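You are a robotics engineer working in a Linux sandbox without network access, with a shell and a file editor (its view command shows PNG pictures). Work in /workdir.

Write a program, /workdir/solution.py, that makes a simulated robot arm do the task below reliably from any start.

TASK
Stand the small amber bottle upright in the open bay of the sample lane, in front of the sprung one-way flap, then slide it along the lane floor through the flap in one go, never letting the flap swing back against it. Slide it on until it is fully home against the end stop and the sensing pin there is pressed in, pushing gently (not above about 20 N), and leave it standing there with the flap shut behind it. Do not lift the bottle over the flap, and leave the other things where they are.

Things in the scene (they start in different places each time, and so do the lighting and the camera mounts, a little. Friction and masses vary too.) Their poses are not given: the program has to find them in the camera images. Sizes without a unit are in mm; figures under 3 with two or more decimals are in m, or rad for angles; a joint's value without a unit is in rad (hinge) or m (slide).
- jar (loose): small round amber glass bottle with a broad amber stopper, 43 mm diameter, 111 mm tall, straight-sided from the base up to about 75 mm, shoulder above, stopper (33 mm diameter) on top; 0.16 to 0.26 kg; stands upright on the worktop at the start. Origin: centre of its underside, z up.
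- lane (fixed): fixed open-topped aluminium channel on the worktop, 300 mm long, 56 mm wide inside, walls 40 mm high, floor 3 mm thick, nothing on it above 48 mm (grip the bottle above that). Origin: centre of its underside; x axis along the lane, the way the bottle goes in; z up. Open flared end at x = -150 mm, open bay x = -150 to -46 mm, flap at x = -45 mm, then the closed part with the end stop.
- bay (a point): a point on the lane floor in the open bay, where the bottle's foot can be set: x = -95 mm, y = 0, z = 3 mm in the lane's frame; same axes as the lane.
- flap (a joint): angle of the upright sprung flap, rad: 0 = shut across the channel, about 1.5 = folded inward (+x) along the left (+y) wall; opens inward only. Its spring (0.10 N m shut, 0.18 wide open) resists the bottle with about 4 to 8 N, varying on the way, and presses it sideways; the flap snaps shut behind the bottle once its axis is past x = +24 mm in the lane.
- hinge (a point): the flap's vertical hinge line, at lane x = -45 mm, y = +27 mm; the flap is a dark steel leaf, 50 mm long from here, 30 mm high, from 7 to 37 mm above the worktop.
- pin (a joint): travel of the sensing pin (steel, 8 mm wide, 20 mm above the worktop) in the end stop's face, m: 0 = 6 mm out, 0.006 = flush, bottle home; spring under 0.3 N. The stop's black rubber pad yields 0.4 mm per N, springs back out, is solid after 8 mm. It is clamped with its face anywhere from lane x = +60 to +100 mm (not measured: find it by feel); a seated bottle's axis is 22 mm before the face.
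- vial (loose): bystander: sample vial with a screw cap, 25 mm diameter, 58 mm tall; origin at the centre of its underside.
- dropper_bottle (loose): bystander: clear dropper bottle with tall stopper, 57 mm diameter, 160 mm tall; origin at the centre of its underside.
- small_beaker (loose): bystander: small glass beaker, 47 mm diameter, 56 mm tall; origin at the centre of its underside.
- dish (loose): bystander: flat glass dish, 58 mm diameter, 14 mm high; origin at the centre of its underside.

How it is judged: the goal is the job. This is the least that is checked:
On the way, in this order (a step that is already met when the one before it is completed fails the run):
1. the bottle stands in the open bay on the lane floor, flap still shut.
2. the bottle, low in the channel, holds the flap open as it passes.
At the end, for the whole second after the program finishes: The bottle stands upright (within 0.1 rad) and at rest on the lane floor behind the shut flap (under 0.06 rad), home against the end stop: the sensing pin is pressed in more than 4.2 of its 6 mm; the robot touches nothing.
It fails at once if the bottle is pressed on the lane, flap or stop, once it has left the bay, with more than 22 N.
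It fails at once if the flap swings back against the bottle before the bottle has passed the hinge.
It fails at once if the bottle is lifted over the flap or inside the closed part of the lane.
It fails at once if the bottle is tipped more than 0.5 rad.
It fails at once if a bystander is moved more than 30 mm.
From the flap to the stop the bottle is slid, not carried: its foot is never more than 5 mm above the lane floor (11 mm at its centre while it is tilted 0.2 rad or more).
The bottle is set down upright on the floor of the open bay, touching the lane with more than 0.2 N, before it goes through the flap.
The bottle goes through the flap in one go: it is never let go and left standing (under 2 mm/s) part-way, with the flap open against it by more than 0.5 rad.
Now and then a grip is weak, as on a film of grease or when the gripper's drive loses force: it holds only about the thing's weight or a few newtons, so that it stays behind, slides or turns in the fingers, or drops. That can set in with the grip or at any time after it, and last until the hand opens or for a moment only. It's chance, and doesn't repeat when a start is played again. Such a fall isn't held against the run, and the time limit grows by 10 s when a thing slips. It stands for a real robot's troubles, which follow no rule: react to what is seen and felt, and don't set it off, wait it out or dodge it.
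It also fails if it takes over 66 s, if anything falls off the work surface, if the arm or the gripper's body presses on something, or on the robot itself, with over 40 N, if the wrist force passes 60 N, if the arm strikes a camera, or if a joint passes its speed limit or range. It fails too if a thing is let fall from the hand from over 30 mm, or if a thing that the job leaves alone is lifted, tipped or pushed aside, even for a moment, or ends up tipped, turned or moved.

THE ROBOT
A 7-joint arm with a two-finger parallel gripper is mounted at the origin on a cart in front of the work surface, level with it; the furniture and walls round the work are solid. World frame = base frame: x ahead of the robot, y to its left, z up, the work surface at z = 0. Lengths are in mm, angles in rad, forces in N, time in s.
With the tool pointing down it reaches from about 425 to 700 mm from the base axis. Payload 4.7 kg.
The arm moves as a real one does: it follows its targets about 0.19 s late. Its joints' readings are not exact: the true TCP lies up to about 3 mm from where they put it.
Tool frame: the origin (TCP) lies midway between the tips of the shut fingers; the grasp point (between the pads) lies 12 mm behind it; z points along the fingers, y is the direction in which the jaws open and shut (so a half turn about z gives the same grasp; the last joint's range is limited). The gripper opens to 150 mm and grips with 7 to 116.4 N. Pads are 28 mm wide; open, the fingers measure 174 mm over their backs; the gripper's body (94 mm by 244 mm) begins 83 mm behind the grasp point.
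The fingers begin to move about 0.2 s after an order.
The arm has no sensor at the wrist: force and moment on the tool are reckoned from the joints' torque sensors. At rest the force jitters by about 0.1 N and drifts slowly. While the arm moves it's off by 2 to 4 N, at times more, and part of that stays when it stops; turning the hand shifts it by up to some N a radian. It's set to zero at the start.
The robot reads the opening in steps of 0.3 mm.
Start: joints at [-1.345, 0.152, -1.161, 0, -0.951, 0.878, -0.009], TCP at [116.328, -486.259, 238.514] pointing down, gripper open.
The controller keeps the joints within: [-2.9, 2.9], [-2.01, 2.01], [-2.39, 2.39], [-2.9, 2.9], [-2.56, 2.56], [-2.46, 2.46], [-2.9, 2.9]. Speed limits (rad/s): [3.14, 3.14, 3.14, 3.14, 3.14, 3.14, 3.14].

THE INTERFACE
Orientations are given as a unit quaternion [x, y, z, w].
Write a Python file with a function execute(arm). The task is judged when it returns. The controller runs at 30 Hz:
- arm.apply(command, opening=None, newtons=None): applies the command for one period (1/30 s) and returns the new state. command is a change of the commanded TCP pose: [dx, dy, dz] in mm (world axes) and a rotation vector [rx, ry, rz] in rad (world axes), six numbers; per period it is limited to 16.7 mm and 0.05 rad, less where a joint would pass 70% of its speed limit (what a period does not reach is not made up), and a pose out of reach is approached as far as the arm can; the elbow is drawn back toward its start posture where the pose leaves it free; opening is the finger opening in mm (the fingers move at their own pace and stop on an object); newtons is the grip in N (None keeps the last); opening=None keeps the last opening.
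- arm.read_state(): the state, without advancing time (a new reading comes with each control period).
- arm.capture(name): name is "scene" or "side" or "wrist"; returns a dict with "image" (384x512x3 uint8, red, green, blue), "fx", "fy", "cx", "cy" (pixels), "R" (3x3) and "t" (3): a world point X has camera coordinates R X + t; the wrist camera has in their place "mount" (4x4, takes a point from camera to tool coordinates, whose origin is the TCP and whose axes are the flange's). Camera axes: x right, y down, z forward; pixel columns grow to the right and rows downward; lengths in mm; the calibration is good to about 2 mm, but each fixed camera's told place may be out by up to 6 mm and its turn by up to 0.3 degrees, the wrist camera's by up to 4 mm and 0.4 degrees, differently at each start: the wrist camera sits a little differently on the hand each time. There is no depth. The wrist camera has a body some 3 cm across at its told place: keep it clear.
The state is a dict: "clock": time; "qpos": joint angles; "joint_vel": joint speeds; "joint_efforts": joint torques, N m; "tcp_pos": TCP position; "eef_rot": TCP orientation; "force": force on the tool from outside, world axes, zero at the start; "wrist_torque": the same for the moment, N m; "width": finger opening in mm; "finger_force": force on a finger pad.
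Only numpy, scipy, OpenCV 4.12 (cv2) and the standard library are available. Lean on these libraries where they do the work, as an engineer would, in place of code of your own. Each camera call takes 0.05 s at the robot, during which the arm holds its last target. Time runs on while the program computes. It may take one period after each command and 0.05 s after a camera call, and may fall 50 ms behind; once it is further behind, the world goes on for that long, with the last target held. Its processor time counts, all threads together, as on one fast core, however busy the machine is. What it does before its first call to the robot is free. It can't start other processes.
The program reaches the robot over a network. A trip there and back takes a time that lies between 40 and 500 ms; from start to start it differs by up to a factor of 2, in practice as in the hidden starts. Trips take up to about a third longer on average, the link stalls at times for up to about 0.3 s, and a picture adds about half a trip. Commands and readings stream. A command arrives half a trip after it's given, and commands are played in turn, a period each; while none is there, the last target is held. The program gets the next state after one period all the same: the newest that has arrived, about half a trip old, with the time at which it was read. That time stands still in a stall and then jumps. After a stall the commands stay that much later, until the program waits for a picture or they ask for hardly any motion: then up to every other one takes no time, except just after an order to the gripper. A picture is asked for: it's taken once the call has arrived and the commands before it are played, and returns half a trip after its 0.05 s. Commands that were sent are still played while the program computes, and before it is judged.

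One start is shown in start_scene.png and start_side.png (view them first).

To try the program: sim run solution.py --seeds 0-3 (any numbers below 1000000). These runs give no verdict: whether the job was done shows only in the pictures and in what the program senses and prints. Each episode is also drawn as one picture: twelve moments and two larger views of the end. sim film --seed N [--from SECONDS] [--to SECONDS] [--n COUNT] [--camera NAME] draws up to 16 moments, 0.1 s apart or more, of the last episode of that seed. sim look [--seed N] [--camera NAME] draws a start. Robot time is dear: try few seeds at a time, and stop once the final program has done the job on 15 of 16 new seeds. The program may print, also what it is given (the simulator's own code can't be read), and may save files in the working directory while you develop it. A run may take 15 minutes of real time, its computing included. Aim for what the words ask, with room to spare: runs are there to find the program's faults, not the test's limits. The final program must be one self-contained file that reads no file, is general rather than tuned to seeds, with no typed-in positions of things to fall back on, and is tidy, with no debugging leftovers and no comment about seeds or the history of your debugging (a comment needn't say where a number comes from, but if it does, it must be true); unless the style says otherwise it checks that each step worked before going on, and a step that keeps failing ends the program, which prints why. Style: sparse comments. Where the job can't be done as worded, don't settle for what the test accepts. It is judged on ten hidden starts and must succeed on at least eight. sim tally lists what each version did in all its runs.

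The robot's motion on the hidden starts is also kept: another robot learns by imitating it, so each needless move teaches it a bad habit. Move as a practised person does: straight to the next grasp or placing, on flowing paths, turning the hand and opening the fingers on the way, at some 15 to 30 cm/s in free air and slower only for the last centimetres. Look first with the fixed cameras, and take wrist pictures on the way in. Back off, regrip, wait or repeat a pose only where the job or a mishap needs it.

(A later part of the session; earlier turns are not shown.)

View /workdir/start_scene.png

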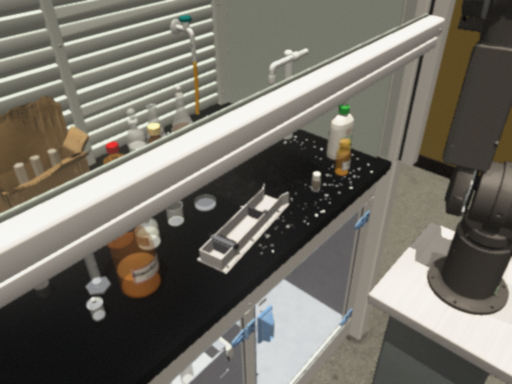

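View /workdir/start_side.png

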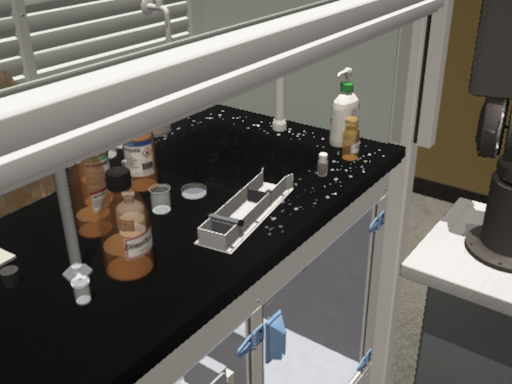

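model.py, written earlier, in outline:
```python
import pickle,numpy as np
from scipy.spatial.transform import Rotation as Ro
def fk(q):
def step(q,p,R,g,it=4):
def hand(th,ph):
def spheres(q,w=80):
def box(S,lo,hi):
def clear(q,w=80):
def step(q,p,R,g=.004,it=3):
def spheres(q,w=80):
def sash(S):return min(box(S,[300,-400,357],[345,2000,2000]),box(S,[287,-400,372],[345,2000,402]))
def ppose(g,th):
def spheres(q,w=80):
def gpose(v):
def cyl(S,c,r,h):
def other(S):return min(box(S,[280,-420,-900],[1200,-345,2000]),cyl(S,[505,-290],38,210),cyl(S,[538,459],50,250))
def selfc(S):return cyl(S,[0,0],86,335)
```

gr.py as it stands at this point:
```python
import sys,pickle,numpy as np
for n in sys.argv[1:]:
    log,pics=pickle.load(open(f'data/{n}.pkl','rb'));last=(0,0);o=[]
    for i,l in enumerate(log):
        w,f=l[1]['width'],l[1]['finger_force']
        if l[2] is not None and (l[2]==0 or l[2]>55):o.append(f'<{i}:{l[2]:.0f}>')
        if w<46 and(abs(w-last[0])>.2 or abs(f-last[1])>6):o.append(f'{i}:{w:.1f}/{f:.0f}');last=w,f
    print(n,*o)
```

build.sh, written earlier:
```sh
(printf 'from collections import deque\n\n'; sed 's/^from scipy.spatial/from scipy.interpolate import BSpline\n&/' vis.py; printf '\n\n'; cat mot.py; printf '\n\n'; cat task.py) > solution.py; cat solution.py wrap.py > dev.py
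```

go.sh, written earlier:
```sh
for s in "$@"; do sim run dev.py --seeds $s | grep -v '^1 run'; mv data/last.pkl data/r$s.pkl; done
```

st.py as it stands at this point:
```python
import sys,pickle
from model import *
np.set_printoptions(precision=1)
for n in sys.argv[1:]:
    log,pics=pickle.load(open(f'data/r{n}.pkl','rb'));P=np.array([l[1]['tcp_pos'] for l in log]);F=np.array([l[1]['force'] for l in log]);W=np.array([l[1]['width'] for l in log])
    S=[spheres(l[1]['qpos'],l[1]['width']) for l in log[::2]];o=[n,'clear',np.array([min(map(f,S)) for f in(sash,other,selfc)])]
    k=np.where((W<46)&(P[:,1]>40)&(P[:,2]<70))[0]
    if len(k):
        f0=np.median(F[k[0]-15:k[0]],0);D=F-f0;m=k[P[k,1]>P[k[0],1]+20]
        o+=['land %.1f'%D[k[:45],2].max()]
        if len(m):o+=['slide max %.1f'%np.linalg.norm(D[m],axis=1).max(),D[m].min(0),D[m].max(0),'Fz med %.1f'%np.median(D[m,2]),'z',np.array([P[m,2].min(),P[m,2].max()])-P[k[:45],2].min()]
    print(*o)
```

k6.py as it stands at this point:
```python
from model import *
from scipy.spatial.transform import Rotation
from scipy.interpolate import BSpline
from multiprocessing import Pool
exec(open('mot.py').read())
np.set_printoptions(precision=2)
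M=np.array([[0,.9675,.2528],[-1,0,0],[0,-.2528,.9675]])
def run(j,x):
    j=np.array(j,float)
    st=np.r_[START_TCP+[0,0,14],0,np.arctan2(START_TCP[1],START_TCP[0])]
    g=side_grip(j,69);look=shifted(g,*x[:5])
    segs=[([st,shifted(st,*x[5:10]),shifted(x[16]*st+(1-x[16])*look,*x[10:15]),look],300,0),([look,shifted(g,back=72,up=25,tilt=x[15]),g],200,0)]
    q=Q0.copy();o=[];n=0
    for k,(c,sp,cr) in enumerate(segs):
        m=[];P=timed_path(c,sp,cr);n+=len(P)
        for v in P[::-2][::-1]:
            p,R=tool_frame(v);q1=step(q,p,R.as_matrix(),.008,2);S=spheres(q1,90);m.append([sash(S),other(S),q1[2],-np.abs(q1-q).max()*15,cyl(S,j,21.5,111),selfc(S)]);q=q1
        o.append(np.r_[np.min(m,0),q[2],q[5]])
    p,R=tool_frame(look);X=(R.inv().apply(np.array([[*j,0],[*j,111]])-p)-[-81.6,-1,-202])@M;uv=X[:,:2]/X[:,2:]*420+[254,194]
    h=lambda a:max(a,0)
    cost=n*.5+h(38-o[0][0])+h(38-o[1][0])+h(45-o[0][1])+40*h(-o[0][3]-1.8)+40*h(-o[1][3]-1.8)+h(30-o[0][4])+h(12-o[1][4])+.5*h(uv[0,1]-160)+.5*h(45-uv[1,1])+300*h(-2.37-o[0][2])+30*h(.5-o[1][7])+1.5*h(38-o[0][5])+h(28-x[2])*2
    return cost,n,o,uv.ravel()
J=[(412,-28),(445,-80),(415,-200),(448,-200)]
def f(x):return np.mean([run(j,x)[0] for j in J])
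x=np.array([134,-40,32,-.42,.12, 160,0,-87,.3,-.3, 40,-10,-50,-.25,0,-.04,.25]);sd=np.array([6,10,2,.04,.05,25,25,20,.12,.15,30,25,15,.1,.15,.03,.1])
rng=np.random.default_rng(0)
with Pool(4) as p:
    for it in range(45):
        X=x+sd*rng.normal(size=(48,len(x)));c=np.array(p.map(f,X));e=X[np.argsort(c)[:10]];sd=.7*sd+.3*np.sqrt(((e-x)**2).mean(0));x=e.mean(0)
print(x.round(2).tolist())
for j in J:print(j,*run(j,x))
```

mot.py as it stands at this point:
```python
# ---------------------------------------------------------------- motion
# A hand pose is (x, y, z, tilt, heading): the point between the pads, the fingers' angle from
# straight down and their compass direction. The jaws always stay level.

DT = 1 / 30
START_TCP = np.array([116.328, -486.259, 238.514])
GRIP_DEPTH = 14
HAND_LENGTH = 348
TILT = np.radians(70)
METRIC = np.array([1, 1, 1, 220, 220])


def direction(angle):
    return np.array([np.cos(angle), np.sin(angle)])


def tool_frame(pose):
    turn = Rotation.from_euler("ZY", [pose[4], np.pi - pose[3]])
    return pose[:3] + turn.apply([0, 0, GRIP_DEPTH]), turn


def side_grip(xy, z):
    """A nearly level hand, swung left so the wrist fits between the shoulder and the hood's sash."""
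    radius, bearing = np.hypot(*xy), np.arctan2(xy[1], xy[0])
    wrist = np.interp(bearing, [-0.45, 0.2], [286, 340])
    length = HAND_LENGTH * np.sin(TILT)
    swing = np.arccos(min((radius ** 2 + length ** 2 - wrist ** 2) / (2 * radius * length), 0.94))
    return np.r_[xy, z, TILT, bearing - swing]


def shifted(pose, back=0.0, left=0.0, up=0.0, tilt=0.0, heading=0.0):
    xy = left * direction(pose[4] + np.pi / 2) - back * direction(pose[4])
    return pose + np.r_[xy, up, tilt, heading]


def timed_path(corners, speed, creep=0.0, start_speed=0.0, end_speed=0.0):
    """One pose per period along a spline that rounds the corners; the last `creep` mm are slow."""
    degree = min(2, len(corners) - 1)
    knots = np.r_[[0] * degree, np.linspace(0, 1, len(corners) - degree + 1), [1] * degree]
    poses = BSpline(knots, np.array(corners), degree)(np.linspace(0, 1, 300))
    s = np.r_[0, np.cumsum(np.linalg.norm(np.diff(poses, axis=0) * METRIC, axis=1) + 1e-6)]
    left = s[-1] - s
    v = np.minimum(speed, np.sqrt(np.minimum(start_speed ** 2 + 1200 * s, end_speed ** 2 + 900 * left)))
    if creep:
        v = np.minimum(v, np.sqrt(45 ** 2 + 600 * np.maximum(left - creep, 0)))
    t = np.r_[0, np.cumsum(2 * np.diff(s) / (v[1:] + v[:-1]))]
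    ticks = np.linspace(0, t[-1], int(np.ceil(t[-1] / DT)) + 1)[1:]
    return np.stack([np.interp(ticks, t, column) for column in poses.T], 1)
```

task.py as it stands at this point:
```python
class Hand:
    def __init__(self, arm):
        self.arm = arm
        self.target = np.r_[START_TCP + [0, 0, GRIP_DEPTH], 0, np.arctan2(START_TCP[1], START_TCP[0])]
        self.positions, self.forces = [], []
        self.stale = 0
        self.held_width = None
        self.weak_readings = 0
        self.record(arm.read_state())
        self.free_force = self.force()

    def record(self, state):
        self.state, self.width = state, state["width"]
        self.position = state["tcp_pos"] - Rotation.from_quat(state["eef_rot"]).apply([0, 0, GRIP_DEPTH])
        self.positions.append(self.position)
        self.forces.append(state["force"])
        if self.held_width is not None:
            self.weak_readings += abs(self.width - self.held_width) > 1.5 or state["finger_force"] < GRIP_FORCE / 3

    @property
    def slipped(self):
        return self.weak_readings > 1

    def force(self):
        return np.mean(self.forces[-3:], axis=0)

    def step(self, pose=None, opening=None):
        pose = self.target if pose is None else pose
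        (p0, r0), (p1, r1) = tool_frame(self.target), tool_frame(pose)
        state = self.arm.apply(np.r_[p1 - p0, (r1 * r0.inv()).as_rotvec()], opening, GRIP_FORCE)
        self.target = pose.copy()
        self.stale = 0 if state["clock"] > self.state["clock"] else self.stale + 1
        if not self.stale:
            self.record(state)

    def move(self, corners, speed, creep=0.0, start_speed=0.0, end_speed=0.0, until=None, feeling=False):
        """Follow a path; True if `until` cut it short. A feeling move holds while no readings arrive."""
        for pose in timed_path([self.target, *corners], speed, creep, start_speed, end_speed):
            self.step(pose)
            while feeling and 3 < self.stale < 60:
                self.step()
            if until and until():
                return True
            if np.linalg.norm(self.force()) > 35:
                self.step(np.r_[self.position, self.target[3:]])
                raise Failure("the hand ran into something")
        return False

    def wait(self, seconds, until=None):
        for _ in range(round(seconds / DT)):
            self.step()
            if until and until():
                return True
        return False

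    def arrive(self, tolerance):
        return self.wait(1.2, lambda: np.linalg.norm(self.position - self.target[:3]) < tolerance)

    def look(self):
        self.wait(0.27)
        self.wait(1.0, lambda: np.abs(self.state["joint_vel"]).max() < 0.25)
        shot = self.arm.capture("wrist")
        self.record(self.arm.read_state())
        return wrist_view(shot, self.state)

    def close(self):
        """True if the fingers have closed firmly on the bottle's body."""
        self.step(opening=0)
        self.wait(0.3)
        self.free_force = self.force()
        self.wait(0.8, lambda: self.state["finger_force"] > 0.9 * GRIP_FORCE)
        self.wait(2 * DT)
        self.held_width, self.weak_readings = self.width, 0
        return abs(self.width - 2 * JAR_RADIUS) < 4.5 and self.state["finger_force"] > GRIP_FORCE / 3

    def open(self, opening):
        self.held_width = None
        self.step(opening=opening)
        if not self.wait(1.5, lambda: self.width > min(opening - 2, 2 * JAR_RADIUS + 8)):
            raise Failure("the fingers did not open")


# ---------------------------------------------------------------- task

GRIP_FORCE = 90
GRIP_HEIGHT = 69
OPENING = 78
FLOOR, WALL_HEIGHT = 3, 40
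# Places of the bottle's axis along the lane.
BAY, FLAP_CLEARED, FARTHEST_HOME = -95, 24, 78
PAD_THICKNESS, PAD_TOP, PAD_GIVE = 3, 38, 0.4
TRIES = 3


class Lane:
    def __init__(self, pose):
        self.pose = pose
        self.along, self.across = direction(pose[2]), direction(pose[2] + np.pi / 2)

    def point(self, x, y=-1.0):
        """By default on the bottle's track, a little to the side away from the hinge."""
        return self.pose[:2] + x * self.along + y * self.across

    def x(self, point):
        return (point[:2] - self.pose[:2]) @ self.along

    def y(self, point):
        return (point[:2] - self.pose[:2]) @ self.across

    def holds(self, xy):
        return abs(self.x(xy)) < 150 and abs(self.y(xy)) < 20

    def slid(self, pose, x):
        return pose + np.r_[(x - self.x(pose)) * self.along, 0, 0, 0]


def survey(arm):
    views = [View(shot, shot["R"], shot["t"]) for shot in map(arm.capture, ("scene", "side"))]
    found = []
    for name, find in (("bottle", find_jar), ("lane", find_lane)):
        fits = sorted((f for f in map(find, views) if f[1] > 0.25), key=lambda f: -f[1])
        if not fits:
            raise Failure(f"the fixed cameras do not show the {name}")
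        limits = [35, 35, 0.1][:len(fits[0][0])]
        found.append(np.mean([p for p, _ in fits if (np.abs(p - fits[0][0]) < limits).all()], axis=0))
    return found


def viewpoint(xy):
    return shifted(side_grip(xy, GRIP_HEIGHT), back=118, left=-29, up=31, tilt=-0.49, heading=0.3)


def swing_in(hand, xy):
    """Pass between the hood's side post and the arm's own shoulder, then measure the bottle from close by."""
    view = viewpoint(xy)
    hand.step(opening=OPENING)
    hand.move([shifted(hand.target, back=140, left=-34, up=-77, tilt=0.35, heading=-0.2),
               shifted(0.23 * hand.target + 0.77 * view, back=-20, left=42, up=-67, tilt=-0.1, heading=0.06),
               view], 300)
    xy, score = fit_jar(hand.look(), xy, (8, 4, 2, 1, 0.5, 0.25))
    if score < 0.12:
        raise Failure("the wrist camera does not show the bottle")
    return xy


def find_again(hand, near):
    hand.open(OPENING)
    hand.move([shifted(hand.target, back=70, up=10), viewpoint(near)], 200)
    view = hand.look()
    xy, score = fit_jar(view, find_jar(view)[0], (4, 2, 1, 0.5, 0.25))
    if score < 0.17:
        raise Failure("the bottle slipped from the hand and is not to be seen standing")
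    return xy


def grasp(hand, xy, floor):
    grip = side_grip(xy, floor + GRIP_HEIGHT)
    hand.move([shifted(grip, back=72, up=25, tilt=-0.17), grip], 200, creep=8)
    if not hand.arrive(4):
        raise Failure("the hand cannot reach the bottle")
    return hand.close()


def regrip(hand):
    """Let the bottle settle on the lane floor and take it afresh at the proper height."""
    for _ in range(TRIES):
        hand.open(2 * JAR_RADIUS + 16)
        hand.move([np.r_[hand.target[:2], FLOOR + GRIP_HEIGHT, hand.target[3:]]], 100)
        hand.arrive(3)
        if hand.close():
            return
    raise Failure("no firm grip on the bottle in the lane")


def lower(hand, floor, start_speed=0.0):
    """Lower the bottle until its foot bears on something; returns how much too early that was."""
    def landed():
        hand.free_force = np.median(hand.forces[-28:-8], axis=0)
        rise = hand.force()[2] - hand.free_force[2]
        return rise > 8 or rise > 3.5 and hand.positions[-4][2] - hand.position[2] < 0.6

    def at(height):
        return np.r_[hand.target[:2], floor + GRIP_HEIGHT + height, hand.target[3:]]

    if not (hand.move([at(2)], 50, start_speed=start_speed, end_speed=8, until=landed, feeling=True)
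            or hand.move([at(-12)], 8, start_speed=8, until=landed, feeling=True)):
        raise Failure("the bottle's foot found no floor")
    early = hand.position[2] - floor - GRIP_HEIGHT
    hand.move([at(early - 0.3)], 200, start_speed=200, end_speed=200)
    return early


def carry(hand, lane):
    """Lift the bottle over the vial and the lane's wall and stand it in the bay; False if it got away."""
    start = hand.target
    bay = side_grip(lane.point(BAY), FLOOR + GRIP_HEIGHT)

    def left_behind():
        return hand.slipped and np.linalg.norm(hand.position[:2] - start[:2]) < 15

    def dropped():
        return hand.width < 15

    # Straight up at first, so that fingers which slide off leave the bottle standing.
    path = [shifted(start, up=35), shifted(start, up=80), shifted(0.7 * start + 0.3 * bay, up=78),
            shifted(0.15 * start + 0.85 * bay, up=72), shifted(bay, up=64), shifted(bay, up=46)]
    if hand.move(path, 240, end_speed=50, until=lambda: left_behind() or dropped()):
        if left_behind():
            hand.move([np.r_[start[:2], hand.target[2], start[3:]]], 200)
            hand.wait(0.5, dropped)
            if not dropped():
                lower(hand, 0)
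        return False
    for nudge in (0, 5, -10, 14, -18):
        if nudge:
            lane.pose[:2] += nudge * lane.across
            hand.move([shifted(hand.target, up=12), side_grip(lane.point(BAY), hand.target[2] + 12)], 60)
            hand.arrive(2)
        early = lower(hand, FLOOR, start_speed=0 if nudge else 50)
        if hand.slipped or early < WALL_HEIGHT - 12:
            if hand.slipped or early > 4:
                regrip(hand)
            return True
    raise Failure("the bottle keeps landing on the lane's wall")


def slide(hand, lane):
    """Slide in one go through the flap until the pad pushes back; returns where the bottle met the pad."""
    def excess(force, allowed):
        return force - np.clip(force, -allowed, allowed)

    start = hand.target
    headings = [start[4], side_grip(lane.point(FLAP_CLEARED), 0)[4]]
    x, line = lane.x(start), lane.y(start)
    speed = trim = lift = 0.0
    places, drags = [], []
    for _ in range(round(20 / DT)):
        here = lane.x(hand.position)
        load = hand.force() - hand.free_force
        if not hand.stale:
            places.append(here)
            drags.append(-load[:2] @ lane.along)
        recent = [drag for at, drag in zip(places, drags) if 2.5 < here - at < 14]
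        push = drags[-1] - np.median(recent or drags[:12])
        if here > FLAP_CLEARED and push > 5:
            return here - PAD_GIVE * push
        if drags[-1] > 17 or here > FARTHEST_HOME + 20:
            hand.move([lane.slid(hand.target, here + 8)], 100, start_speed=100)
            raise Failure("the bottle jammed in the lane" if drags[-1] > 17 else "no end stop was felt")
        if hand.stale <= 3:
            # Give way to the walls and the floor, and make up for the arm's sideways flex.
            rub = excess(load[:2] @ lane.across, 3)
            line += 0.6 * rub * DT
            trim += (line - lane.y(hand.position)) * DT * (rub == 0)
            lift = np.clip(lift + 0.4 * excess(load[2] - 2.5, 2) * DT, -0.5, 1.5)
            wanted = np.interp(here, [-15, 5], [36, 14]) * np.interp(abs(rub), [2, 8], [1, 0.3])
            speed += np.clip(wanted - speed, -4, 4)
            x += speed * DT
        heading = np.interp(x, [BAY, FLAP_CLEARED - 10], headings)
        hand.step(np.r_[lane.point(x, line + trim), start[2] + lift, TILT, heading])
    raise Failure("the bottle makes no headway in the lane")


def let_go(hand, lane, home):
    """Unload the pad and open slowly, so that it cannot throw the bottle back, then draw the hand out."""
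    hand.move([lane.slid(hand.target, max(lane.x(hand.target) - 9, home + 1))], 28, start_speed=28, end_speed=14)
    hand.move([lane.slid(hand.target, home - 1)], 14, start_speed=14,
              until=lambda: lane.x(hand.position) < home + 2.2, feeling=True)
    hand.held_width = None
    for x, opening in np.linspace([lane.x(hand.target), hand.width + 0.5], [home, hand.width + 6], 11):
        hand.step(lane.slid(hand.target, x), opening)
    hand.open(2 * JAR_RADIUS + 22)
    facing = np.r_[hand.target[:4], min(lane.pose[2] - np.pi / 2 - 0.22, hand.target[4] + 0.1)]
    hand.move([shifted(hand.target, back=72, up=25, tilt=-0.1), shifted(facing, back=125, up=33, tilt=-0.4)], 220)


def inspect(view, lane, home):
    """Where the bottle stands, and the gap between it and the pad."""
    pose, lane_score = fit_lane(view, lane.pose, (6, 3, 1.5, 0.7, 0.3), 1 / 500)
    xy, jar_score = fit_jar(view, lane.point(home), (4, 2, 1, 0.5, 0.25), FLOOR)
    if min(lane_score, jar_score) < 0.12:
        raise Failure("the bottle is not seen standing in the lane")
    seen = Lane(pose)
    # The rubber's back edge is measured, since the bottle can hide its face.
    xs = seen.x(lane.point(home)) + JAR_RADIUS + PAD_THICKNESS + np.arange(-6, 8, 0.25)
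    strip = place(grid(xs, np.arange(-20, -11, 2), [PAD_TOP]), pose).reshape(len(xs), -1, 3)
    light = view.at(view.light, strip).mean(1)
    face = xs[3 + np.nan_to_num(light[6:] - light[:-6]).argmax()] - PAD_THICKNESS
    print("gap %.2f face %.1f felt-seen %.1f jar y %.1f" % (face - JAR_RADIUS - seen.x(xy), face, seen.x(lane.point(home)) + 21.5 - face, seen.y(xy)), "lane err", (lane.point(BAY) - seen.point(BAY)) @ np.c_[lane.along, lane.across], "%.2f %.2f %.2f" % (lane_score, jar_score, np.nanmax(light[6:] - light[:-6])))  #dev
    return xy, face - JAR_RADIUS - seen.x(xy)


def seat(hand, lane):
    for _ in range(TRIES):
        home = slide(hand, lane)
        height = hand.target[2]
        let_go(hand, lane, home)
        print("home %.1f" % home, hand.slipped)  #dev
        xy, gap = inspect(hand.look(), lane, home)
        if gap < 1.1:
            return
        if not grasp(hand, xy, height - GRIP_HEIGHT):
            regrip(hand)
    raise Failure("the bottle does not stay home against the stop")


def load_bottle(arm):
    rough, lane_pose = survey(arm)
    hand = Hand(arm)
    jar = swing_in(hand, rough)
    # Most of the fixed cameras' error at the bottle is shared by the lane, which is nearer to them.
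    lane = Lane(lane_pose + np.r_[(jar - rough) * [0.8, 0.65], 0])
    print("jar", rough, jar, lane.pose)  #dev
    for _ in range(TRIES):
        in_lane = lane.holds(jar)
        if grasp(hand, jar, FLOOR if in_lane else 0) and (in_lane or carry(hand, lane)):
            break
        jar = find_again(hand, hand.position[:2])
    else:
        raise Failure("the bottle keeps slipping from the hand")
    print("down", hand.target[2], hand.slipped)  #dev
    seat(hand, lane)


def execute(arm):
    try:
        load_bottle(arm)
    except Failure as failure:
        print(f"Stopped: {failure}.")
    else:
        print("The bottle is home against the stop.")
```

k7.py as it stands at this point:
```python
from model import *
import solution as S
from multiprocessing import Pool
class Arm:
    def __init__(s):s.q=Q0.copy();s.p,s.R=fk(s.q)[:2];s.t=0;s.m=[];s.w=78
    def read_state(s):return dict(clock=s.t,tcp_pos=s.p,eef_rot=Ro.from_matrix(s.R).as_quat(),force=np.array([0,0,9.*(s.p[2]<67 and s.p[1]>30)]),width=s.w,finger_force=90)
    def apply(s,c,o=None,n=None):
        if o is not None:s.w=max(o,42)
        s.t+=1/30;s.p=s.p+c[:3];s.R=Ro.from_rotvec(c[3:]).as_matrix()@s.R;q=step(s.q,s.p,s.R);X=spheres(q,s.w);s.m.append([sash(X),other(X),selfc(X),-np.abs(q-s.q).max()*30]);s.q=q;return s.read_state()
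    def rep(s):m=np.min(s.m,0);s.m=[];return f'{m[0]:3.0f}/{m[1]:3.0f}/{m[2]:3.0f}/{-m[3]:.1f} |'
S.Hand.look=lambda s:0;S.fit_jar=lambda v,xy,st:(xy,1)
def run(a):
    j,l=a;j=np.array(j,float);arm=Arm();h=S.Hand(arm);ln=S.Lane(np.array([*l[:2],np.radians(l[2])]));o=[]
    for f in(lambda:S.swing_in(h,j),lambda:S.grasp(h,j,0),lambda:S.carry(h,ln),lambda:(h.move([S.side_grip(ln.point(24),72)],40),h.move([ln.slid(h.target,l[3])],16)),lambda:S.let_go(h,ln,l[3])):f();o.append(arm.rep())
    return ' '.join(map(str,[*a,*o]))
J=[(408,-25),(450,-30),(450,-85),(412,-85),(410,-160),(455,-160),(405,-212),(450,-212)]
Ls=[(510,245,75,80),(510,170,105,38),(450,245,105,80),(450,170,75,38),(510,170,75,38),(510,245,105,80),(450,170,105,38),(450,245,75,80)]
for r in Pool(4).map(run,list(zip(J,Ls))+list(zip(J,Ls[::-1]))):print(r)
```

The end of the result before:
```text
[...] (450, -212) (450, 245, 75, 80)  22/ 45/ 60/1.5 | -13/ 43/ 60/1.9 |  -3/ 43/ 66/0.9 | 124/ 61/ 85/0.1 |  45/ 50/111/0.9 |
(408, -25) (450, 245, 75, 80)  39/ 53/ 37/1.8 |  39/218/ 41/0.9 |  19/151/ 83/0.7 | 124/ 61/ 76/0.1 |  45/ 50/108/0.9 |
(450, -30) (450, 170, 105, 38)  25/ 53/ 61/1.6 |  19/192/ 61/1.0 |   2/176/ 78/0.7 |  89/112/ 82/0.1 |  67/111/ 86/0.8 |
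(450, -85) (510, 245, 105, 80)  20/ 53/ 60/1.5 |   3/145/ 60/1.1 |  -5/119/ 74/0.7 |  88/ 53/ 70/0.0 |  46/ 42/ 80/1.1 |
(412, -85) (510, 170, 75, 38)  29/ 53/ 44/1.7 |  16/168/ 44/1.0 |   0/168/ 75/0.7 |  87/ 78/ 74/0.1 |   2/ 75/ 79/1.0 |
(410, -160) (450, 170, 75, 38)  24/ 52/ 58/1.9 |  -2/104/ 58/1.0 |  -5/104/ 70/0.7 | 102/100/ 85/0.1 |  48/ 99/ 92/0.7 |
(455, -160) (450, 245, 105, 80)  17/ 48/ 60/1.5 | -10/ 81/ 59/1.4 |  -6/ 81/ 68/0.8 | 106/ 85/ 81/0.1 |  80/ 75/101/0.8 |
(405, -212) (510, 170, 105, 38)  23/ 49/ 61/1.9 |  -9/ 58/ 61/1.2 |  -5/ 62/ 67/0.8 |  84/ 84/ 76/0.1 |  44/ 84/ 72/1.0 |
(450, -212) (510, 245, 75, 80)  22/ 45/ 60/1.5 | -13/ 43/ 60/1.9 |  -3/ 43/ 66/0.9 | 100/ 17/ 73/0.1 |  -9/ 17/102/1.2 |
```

```bash
cd /workdir; python3 - <<'E'
import pickle
from model import *
np.set_printoptions(precision=1)
for n in(1,11):
    log,_=pickle.load(open(f'data/r{n}.pkl','rb'))
    for i in range(70,200,4):
        s=log[i][1];S=spheres(s['qpos']);c=sash(S)
        if c<2:print(n,i,round(c),S[np.argmin([sash(x[None]) for x in S])],s['force'],s['wrist_torque'])
E
sed -i 's/TILT = np.radians(70)/TILT = np.radians(72)/' mot.py
python3 - <<'E'
s=open('k6.py').read()
a=s.index("x=np.array([134");b=s.index("rng=")
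s=s[:a]+"x=np.array([135,-29,30,-.44,.3, 140,-34,-77,.35,-.2, -20,42,-67,-.1,.06,-.04,.23,.05]);sd=np.array([10,10,2,.05,.07,15,15,15,.08,.1,20,20,10,.08,.1,.05,.06,.05])\n"+s[b:]
s=s.replace("tilt=x[15])","tilt=x[15],heading=x[17])").replace("h(38-o[0][0])+h(38-o[1][0])","h(32-o[0][0])+h(32-o[1][0])+200*h(x[15])").replace("uv[0,1]-160","uv[0,1]-155")
open('k6.py','w').write(s)
E
OMP_NUM_THREADS=1 python3 k6.py
```

```text
1 94 -3 [289.5  84.  384.6   0. ] [-1.6  8.3  3.5] [1.7 0.9 0. ]
1 98 -5 [293.  118.8 377.1   0. ] [-2.5  7.5  6.1] [1.8 0.9 0.1]
1 102 2 [300.6 139.  355.4   0. ] [-3.   9.1  5.3] [1.9 1.  0.2]
1 178 1 [327.6 127.2 356.4   0. ] [-1.1  8.8  2.4] [2.5 1.3 0.2]
1 182 -1 [320.  146.9 358.4   0. ] [-3.4  7.8  1.6] [2.4 1.6 0.2]
1 186 -3 [312.5 166.4 360.2   0. ] [-2.   9.1  1.5] [2.4 1.6 0.2]
1 190 -3 [305.7 185.3 360.1   0. ] [-2.6  8.1  3.6] [2.3 1.6 0.2]
1 194 -2 [303.8 196.3 358.8   0. ] [-3.5  6.2  1.9] [2.  1.8 0.2]
1 198 1 [304.1 208.4 355.8   0. ] [-3.3  6.9  2.5] [2.  1.9 0.1]
11 102 -2 [288.6  28.5 398.4   0. ] [-0.9  2.5  2.5] [ 0.9  1.  -0. ]
11 106 -12 [301.5  74.7 384.    0. ] [-1.9  4.4  3.2] [1.1 1.  0.1]
11 110 -7 [308.6 113.2 363.6   0. ] [-2.8  2.8  4.8] [ 1.1  1.  -0.1]
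11 114 -3 [302.9  86.9 360.2   0. ] [-3.5  4.2  2.2] [ 1.2  1.  -0.2]
11 182 2 [321.9 150.9 355.3   0. ] [-3.8  3.6  1.6] [ 1.7  1.2 -0.1]
11 186 -1 [309.9 174.9 357.5   0. ] [-2.6  2.5 -0.5] [ 1.6  1.3 -0. ]
11 190 -1 [301.4 192.1 357.7   0. ] [-2.5  5.  -1.6] [ 1.7  1.3 -0.1]
[127.81, -30.72, 37.13, -0.52, 0.33, 138.67, -26.88, -85.26, 0.39, -0.17, -0.49, 83.07, -73.33, -0.1, 0.04, -0.13, 0.31, -0.04]
(412, -28) 71.29180933987251 129 [array([43.07, 53.21, -2.38, -1.75, 51.48, 35.87, -2.38,  0.58]), array([ 47.26, 212.25,  -2.38,  -1.  ,  14.5 ,  36.82,  -2.3 ,   0.74])] [267.11 152.05 272.1   52.84]
(445, -80) 82.12986767085549 127 [array([32.16, 51.54, -2.38, -1.55, 63.26, 59.7 , -2.38,  0.26]), array([ 16.97, 150.99,  -2.38,  -1.06,  14.5 ,  59.67,  -2.32,   0.51])] [267.11 152.05 272.1   52.84]
(415, -200) 102.90802285191462 118 [array([33.88, 47.2 , -2.38, -1.81, 54.69, 59.65, -2.38, -0.07]), array([ 0.72, 65.97, -2.38, -1.31, 14.5 , 59.73, -2.35,  0.21])] [267.11 152.05 272.1   52.84]
(448, -200) 117.94963846487897 119 [array([31.27, 46.23, -2.38, -1.53, 70.42, 58.97, -2.38, -0.21]), array([-5.63, 62.5 , -2.38, -1.84, 14.5 , 58.89, -2.35,  0.01])] [267.11 152.05 272.1   52.84]
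```

```bash
cd /workdir; python3 - <<'E'
s=open('k6.py').read()
a=s.index("x=np.array([135");b=s.index("rng=")
s=s[:a]+"x=np.array([145,-35,33,-.42,.25, 140,-30,-80,.37,-.2, -20,42,-67,-.1,.06,0,.23,0,80,0,20]);sd=np.array([10,10,3,.04,.07,10,10,10,.05,.06,15,15,8,.06,.08,.04,.04,.05,8,3,4])\n"+s[b:]
s=s.replace("back=72,up=25,tilt=x[15]","back=x[18],left=x[19],up=x[20],tilt=x[15]").replace("h(32-o[0][0])+h(32-o[1][0])+200*h(x[15])","3*h(24-o[0][0])+3*h(24-o[1][0])+200*h(x[15])+3*h(16-x[20])").replace("30*h(.5-o[1][7])","20*h(.1-o[1][7])").replace("h(12-o[1][4])","4*h(14-o[1][4])")
open('k6.py','w').write(s)
E
OMP_NUM_THREADS=1 python3 k6.py
```

```text
[145.16, -38.23, 43.57, -0.46, 0.25, 133.95, -56.91, -78.01, 0.36, -0.36, -34.68, 87.76, -62.1, -0.09, 0.01, -0.01, 0.26, 0.05, 167.12, 2.74, 20.06]
(412, -28) 88.75994738942877 136 [array([39.07, 53.58, -2.38, -1.94, 44.49, 30.04, -2.37,  0.79]), array([ 66.95, 212.25,  -2.37,  -1.3 ,  14.48,  30.86,  -2.31,   0.8 ])] [251.19 150.97 250.24  50.67]
(445, -80) 70.09601684956212 133 [array([25.55, 53.29, -2.38, -1.67, 55.11, 41.83, -2.38,  0.47]), array([ 44.61, 150.99,  -2.38,  -1.31,  14.48,  41.85,  -2.33,   0.58])] [251.19 150.97 250.24  50.67]
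(415, -200) 70.28983934034966 125 [array([26.09, 46.59, -2.38, -1.9 , 44.81, 41.73, -2.38,  0.1 ]), array([28.04, 65.97, -2.38, -1.29, 14.48, 38.6 , -2.36,  0.28])] [251.19 150.97 250.24  50.67]
(448, -200) 70.01264840715905 126 [array([25.48, 44.01, -2.38, -1.76, 61.03, 59.13, -2.38, -0.2 ]), array([24.1 , 62.5 , -2.38, -1.74, 14.48, 61.07, -2.34, -0.02])] [251.19 150.97 250.24  50.67]
```

```bash
cd /workdir; python3 - <<'E'
s=open('task.py').read()
s=s.replace("back=118, left=-29, up=31, tilt=-0.49, heading=0.3","back=145, left=-36, up=42, tilt=-0.46, heading=0.25")
s=s.replace("back=140, left=-34, up=-77, tilt=0.35, heading=-0.2","back=134, left=-52, up=-78, tilt=0.36, heading=-0.33")
s=s.replace("0.23 * hand.target + 0.77 * view, back=-20, left=42, up=-67, tilt=-0.1, heading=0.06","0.26 * hand.target + 0.74 * view, back=-35, left=90, up=-63, tilt=-0.09, heading=0.03")
s=s.replace("    hand.move([shifted(grip, back=72, up=25, tilt=-0.17), grip], 200, creep=8)","    # The hand levels out before it reaches in, which takes the wrist down below the sash.\n    hand.move([shifted(grip, back=140, up=22, heading=0.05), grip], 240, creep=6)")
s=s.replace('''    path = [shifted(start, up=35), shifted(start, up=80), shifted(0.7 * start + 0.3 * bay, up=78),
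            shifted(0.15 * start + 0.85 * bay, up=72), shifted(bay, up=64), shifted(bay, up=46)]
''','''    # The slight extra tilt keeps the wrist low.
    path = [shifted(start, up=35), shifted(start, up=80, tilt=0.07),
            shifted(0.7 * start + 0.3 * bay, up=77, tilt=0.07),
            shifted(0.15 * start + 0.85 * bay, up=70, tilt=0.04), shifted(bay, up=63), shifted(bay, up=46)]
''')
s=s.replace("shifted(hand.target, back=72, up=25, tilt=-0.1), shifted(facing, back=125, up=33, tilt=-0.4)","shifted(hand.target, back=95, up=22), shifted(facing, back=145, up=30, tilt=-0.35)")
open('task.py','w').write(s)
E
sh build.sh; sed -i 's/lambda:S.let_go(h,ln,l\[3\]))/lambda:S.let_go(h,ln,l[3]),lambda:S.grasp(h,ln.point(l[3]),3))/' k7.py; OMP_NUM_THREADS=1 python3 k7.py
```

```text
(408, -25) (510, 245, 75, 80)  39/ 53/ 31/1.9 |  68/218/ 32/1.4 |  48/129/ 78/0.5 | 114/ 18/ 70/0.1 |  29/ 18/100/1.0 |  29/ 34/ 65/6.4 |
(450, -30) (510, 170, 105, 38)  29/ 53/ 48/1.8 |  47/192/ 48/1.4 |  26/166/ 73/0.5 |  97/ 85/ 74/0.1 |  64/ 84/ 62/0.9 |  64/ 87/ 61/1.2 |
(450, -85) (450, 245, 105, 80)  23/ 53/ 48/1.6 |  42/145/ 48/1.4 |  35/132/ 73/0.5 | 119/ 85/ 80/0.1 | 113/ 75/ 96/0.8 | 114/ 79/ 66/0.9 |
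(412, -85) (450, 170, 75, 38)  30/ 53/ 26/1.7 |  56/168/ 26/1.4 |  36/168/ 72/0.5 | 115/101/ 83/0.1 |  72/100/ 91/0.6 |  73/105/ 78/0.7 |
(410, -160) (510, 170, 75, 38)  24/ 49/ 29/1.9 |  34/104/ 29/1.4 |  35/104/ 68/0.5 | 101/ 78/ 77/0.1 |  39/ 77/ 81/0.8 |  40/ 82/ 65/1.0 |
(455, -160) (510, 245, 105, 80)  21/ 46/ 59/1.7 |  26/ 81/ 60/1.5 |  37/ 81/ 69/0.5 | 105/ 53/ 75/0.1 |  71/ 42/ 72/1.0 |  71/ 44/ 62/2.2 |
(405, -212) (450, 170, 105, 38)  23/ 44/ 41/2.0 |  21/ 58/ 40/1.4 |  37/ 62/ 67/0.6 | 104/112/ 90/0.1 |  99/112/ 91/0.8 |  99/116/ 84/0.9 |
(450, -212) (450, 245, 75, 80)  24/ 41/ 59/1.9 |  17/ 43/ 61/11.8 |  49/ 43/ 81/0.7 | 129/ 61/ 95/0.1 |  66/ 50/117/0.8 |  67/ 53/ 70/1.2 |
(408, -25) (450, 245, 75, 80)  39/ 53/ 31/1.9 |  68/218/ 32/1.4 |  49/151/ 78/0.5 | 129/ 61/ 77/0.1 |  66/ 50/108/0.8 |  67/ 53/ 65/1.1 |
(450, -30) (450, 170, 105, 38)  29/ 53/ 48/1.8 |  47/192/ 48/1.4 |  37/176/ 76/0.5 | 103/112/ 83/0.1 |  99/112/ 84/0.8 |  99/116/ 79/0.9 |
(450, -85) (510, 245, 105, 80)  23/ 53/ 48/1.6 |  42/145/ 48/1.4 |  34/119/ 72/0.5 | 103/ 53/ 72/0.0 |  71/ 42/ 69/1.0 |  71/ 44/ 62/2.2 |
(412, -85) (510, 170, 75, 38)  30/ 53/ 26/1.7 |  56/168/ 26/1.4 |  36/168/ 72/0.5 | 101/ 78/ 75/0.1 |  39/ 77/ 79/0.9 |  40/ 82/ 65/1.0 |
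(410, -160) (450, 170, 75, 38)  24/ 49/ 29/1.9 |  34/104/ 29/1.4 |  36/104/ 68/0.6 | 115/101/ 86/0.1 |  72/100/ 94/0.6 |  73/105/ 81/0.7 |
(455, -160) (450, 245, 105, 80)  21/ 46/ 59/1.7 |  26/ 81/ 60/1.5 |  38/ 81/ 70/0.6 | 120/ 85/ 85/0.1 | 113/ 75/ 99/0.8 | 114/ 79/ 68/0.9 |
(405, -212) (510, 170, 105, 38)  23/ 44/ 41/2.0 |  21/ 58/ 40/1.4 |  27/ 62/ 67/0.5 |  98/ 85/ 79/0.1 |  64/ 84/ 64/0.9 |  64/ 87/ 61/1.2 |
(450, -212) (510, 245, 75, 80)  24/ 41/ 59/1.9 |  17/ 43/ 61/11.8 |  47/ 43/ 82/0.6 | 115/ 18/ 81/0.1 |  29/ 18/104/1.0 |  29/ 34/ 65/5.0 |
```

```bash
cd /workdir; python3 - <<'E'
s=open('task.py').read()
s=s.replace("shifted(grip, back=140, up=22, heading=0.05)","shifted(grip, back=95 if floor else 140, up=22)").replace("up=42, tilt=-0.46, heading=0.25","up=40, tilt=-0.45, heading=0.25").replace("back=-35, left=90","back=-35, left=96")
open('task.py','w').write(s)
E
sed -i 's/\[286, 340\]/[291, 340]/' mot.py; sh build.sh; OMP_NUM_THREADS=1 python3 k7.py
```

```text
(408, -25) (510, 245, 75, 80)  35/ 53/ 32/2.0 |  70/218/ 34/1.4 |  47/129/ 78/0.5 | 114/ 18/ 70/0.1 |  29/ 18/100/1.0 |  29/ 34/ 65/6.7 |
(450, -30) (510, 170, 105, 38)  26/ 53/ 49/1.8 |  50/192/ 49/1.4 |  25/166/ 73/0.5 |  97/ 85/ 74/0.1 |  64/ 84/ 62/0.9 |  64/ 87/ 62/1.0 |
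(450, -85) (450, 245, 105, 80)  19/ 53/ 48/1.6 |  45/145/ 48/1.5 |  34/132/ 74/0.5 | 119/ 85/ 80/0.1 | 113/ 75/ 95/0.8 | 114/ 79/ 70/0.9 |
(412, -85) (450, 170, 75, 38)  25/ 53/ 28/1.7 |  56/168/ 28/1.4 |  36/168/ 74/0.5 | 115/101/ 83/0.1 |  72/100/ 91/0.6 |  72/105/ 80/0.7 |
(410, -160) (510, 170, 75, 38)  18/ 49/ 30/1.8 |  29/104/ 31/1.5 |  35/104/ 69/0.5 | 101/ 78/ 76/0.1 |  39/ 77/ 80/0.8 |  40/ 82/ 70/1.0 |
(455, -160) (510, 245, 105, 80)  16/ 46/ 60/1.7 |  22/ 81/ 61/1.4 |  36/ 81/ 69/0.5 | 104/ 53/ 74/0.1 |  71/ 42/ 71/1.0 |  71/ 44/ 62/1.5 |
(405, -212) (450, 170, 105, 38)  17/ 43/ 41/2.0 |  15/ 57/ 41/1.5 |  36/ 61/ 68/0.6 | 104/112/ 88/0.1 |  99/112/ 89/0.8 |  99/116/ 84/0.8 |
(450, -212) (450, 245, 75, 80)  18/ 41/ 59/1.9 |  13/ 42/ 61/1.6 |  42/ 42/ 69/0.7 | 129/ 61/ 89/0.1 |  66/ 50/113/0.8 |  67/ 53/ 72/1.1 |
(408, -25) (450, 245, 75, 80)  35/ 53/ 32/2.0 |  70/218/ 34/1.4 |  48/151/ 80/0.5 | 129/ 61/ 77/0.1 |  66/ 50/108/0.8 |  67/ 53/ 68/1.0 |
(450, -30) (450, 170, 105, 38)  26/ 53/ 49/1.8 |  50/192/ 49/1.4 |  37/176/ 77/0.5 | 103/112/ 83/0.1 |  99/112/ 84/0.8 |  99/116/ 81/0.8 |
(450, -85) (510, 245, 105, 80)  19/ 53/ 48/1.6 |  45/145/ 48/1.5 |  34/119/ 73/0.5 | 103/ 53/ 72/0.0 |  71/ 42/ 69/1.0 |  71/ 44/ 62/1.5 |
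(412, -85) (510, 170, 75, 38)  25/ 53/ 28/1.7 |  56/168/ 28/1.4 |  35/168/ 74/0.5 | 101/ 78/ 75/0.1 |  39/ 77/ 79/0.9 |  40/ 82/ 69/1.0 |
(410, -160) (450, 170, 75, 38)  18/ 49/ 30/1.8 |  29/104/ 31/1.5 |  35/104/ 69/0.6 | 115/101/ 85/0.1 |  72/100/ 93/0.6 |  72/105/ 82/0.7 |
(455, -160) (450, 245, 105, 80)  16/ 46/ 60/1.7 |  22/ 81/ 61/1.4 |  37/ 81/ 69/0.6 | 120/ 85/ 83/0.1 | 113/ 75/ 98/0.8 | 114/ 79/ 72/0.8 |
(405, -212) (510, 170, 105, 38)  17/ 43/ 41/2.0 |  15/ 57/ 41/1.5 |  26/ 61/ 67/0.5 |  98/ 85/ 78/0.1 |  64/ 84/ 63/0.9 |  64/ 87/ 62/1.0 |
(450, -212) (510, 245, 75, 80)  18/ 41/ 59/1.9 |  13/ 42/ 61/1.6 |  41/ 42/ 70/0.6 | 115/ 18/ 76/0.1 |  29/ 18/102/1.0 |  29/ 34/ 65/4.4 |
```

```bash
cd /workdir; sed -i 's/length), 0.94))/length), 0.87))/' mot.py; sed -i 's/home + 1))\], 28, start_speed=28/home + 1))], 45, start_speed=45/; s/push > 5:/push > 4.5:/; s/\[36, 14\]/[36, 13]/' task.py; sh build.sh; OMP_NUM_THREADS=1 python3 k7.py | grep '510, 245, 75'; sh go.sh 1 9 20 21 22 23 | grep -v -e drawn -e printed; python3 st.py 1 9 20 21 22 23;python3 gr.py r1 r9 r20 r21 r22 r23
```

```text
(408, -25) (510, 245, 75, 80)  35/ 53/ 32/2.0 |  70/218/ 34/1.4 |  47/129/ 78/0.5 | 114/ 18/ 70/0.1 |  29/ 18/100/1.0 |  29/ 28/ 83/1.2 |
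(450, -212) (510, 245, 75, 80)  18/ 41/ 59/1.9 |  13/ 42/ 61/1.6 |  41/ 42/ 70/0.6 | 115/ 18/ 76/0.1 |  29/ 18/102/1.0 |  29/ 28/ 85/1.2 |
seed 1: ran (21.67 s, 0.12 s of it while the program computed)
  peaks (forces smoothed over 0.04 s; joint_speed as a share of its limit): {'wrist_N': 12.59, 'joint_speed': 0.54}
    jar [ 434. -201.] [ 431.5 -210.5] [504.752 187.996   1.728]
    down 71.557851973723 False
    home 59.7 False
    gap -0.06 face 77.3 felt-seen 4.5 jar y -4.7 lane err [0.666 0.134] 0.33 0.29 0.20
    The bottle is home against the stop.
seed 9: ran (23.12 s, 0.14 s of it while the program computed)
  peaks (forces smoothed over 0.04 s; joint_speed as a share of its limit): {'wrist_N': 11.88, 'joint_speed': 0.59}
    jar [408. -29.] [413.25 -52.  ] [497.954 215.828   1.751]
    down 71.08157319083708 False
    home 77.2 False
    gap -0.54 face 97.9 felt-seen 2.2 jar y 3.1 lane err [ 1.406 -0.852] 0.31 0.28 0.15
    The bottle is home against the stop.
seed 20: ran (36.3 s, 0.07 s of it while the program computed)
  peaks (forces smoothed over 0.04 s; joint_speed as a share of its limit): {'wrist_N': 14.18, 'joint_speed': 0.63}
    jar [430.5 -84. ] [421.5 -79. ] [484.438 197.542   1.367]
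    down 70.36919990717028 False
    home 76.0 False
    gap 3.20 face 103.3 felt-seen -3.5 jar y -2.5 lane err [ 2.313 -1.052] 0.37 0.41 0.22
    home 75.3 False
    gap 2.86 face 102.7 felt-seen -3.8 jar y -3.1 lane err [ 2.21  -0.806] 0.38 0.43 0.22
    home 74.0 False
    gap 4.22 face 102.2 felt-seen -5.2 jar y -2.9 lane err [ 1.37  -0.506] 0.35 0.42 0.21
    Stopped: the hand cannot reach the bottle.
seed 21: ran (19.9 s, 0.09 s of it while the program computed)
  peaks (forces smoothed over 0.04 s; joint_speed as a share of its limit): {'wrist_N': 12.48, 'joint_speed': 0.51}
    jar [450.  -66.5] [450.   -75.25] [462.005 211.348   1.528]
    down 71.05026829608002 False
    home 43.0 False
    gap -0.43 face 65.5 felt-seen 1.8 jar y 0.2 lane err [ 2.716 -0.475] 0.36 0.38 0.23
    The bottle is home against the stop.
seed 22: ran (22.83 s, 0.06 s of it while the program computed)
  peaks (forces smoothed over 0.04 s; joint_speed as a share of its limit): {'wrist_N': 12.6, 'joint_speed': 0.54}
    jar [ 408.5 -179. ] [ 411.75 -188.75] [488.026 199.481   1.74 ]
    down 71.57991110587994 False
    home 72.4 False
    gap -1.33 face 94.9 felt-seen 2.5 jar y 2.4 lane err [3.545 2.836] 0.50 0.30 0.25
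    The bottle is home against the stop.
seed 23: ran (34.42 s, 0.07 s of it while the program computed)
  peaks (forces smoothed over 0.04 s; joint_speed as a share of its limit): {'wrist_N': 13.57, 'joint_speed': 0.52}
    jar [ 439. -183.] [ 438. -193.] [461.768 211.757   1.421]
    down 71.6606767614503 False
    home 48.7 False
    gap 2.65 face 72.6 felt-seen -2.8 jar y -0.2 lane err [-0.349 -0.546] 0.36 0.39 0.27
    home 48.3 False
    gap 2.49 face 71.9 felt-seen -1.8 jar y -0.7 lane err [0.353 0.166] 0.34 0.39 0.26
    home 47.3 False
    gap 2.14 face 72.1 felt-seen -4.0 jar y -0.4 lane err [-0.73  -0.705] 0.36 0.39 0.27
    Stopped: the bottle does not stay home against the stop.
1 clear [16.3 43.1 58.2] land 6.7 slide max 14.5 [ -3.  -14.4  -1.6] [ 2.5 -0.8  7.9] Fz med 3.2 z [-1.1  2. ]
9 clear [34.4 52.2 30.1] land 8.3 slide max 13.1 [ -1.7 -12.7  -2.1] [ 6.4 -0.9  6.9] Fz med 3.7 z [-1.3  2.8]
20 clear [23.2 39.1 36. ] land 9.8 slide max 13.6 [ -7.7 -11.4  -3.1] [3.7 0.9 9.5] Fz med 3.8 z [-3.   1.5]
21 clear [21.9 52.1 47.4] land 10.1 slide max 10.8 [ -2.6 -10.1  -2.7] [6.2 1.9 4.8] Fz med 2.0 z [-1.8  2.1]
22 clear [17.5 46.1 33.3] land 7.8 slide max 15.0 [ -1.1 -13.5  -2.7] [8.1 1.5 4.9] Fz med 3.3 z [-2.2  2.3]
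23 clear [16.3 44.6 56.7] land 11.4 slide max 14.0 [-10.6 -10.5  -1.8] [5.6 3.6 9.6] Fz med 3.5 z [-3.2  2.4]
r1 <0:78> <141:0> 155:42.0/59 156:41.4/90 161:41.4/84 162:41.4/74 329:41.7/71 394:41.4/71 526:42.0/22 527:42.5/5 <528:65> 528:42.7/2 529:43.3/2 530:43.8/2 531:44.3/2 532:44.8/2 533:45.6/2 534:45.8/2
r9 <0:78> <153:0> 167:42.0/58 168:41.4/90 568:41.7/40 569:42.2/16 570:42.5/3 <571:65> 571:43.0/2 572:43.3/2 573:43.8/2 574:44.5/2 575:45.1/1 576:45.6/1
r20 <0:78> <147:0> 160:42.0/50 161:41.4/90 162:41.2/90 554:42.2/10 <555:65> 555:42.5/1 556:43.0/1 557:43.5/1 558:44.0/0 559:44.5/0 560:45.1/0 561:45.8/0 <663:0> 674:43.0/3 675:41.2/90 718:41.4/33 719:42.0/8 720:42.5/0 <721:65> 721:42.7/1 722:43.5/0 723:44.0/0 724:44.5/0 725:45.1/0 726:45.8/0 <826:0> 837:43.0/1 838:41.2/90 881:41.4/32 882:42.2/11 883:42.5/3 <884:65> 884:43.0/0 885:43.5/0 886:44.0/0 887:44.5/0 888:45.1/0 889:45.6/0
r21 <0:78> <149:0> 162:41.7/8 163:40.7/90 479:41.2/25 480:41.7/5 481:42.0/1 <482:65> 482:42.5/1 483:43.0/0 484:43.5/0 485:44.0/0 486:44.5/0 487:45.3/0 488:45.6/0
r22 <0:78> <149:0> 163:43.5/0 164:41.7/90 165:41.4/90 569:42.2/17 <570:65> 570:42.7/3 571:43.3/2 572:43.8/1 573:44.3/1 574:44.8/1 575:45.3/1 576:45.8/0
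r23 <0:78> <143:0> 157:42.0/71 158:41.4/90 <506:65> 510:42.0/23 511:42.5/6 512:43.0/1 513:43.5/1 514:44.0/1 515:44.5/1 516:45.1/0 517:45.6/0 <616:0> 628:43.0/0 629:41.7/90 673:41.7/40 674:42.5/16 675:42.7/3 <676:65> 676:43.0/0 677:43.5/0 678:44.0/0 679:44.5/0 680:45.1/0 681:45.6/0 <780:0> 792:43.0/0 793:41.7/90 829:42.0/41 830:42.5/16 831:42.7/4 <832:65> 832:43.0/0 833:43.5/0 834:44.0/0 835:44.5/0 836:45.1/0 837:45.6/0 <936:0> 948:43.0/2 949:41.7/90
```

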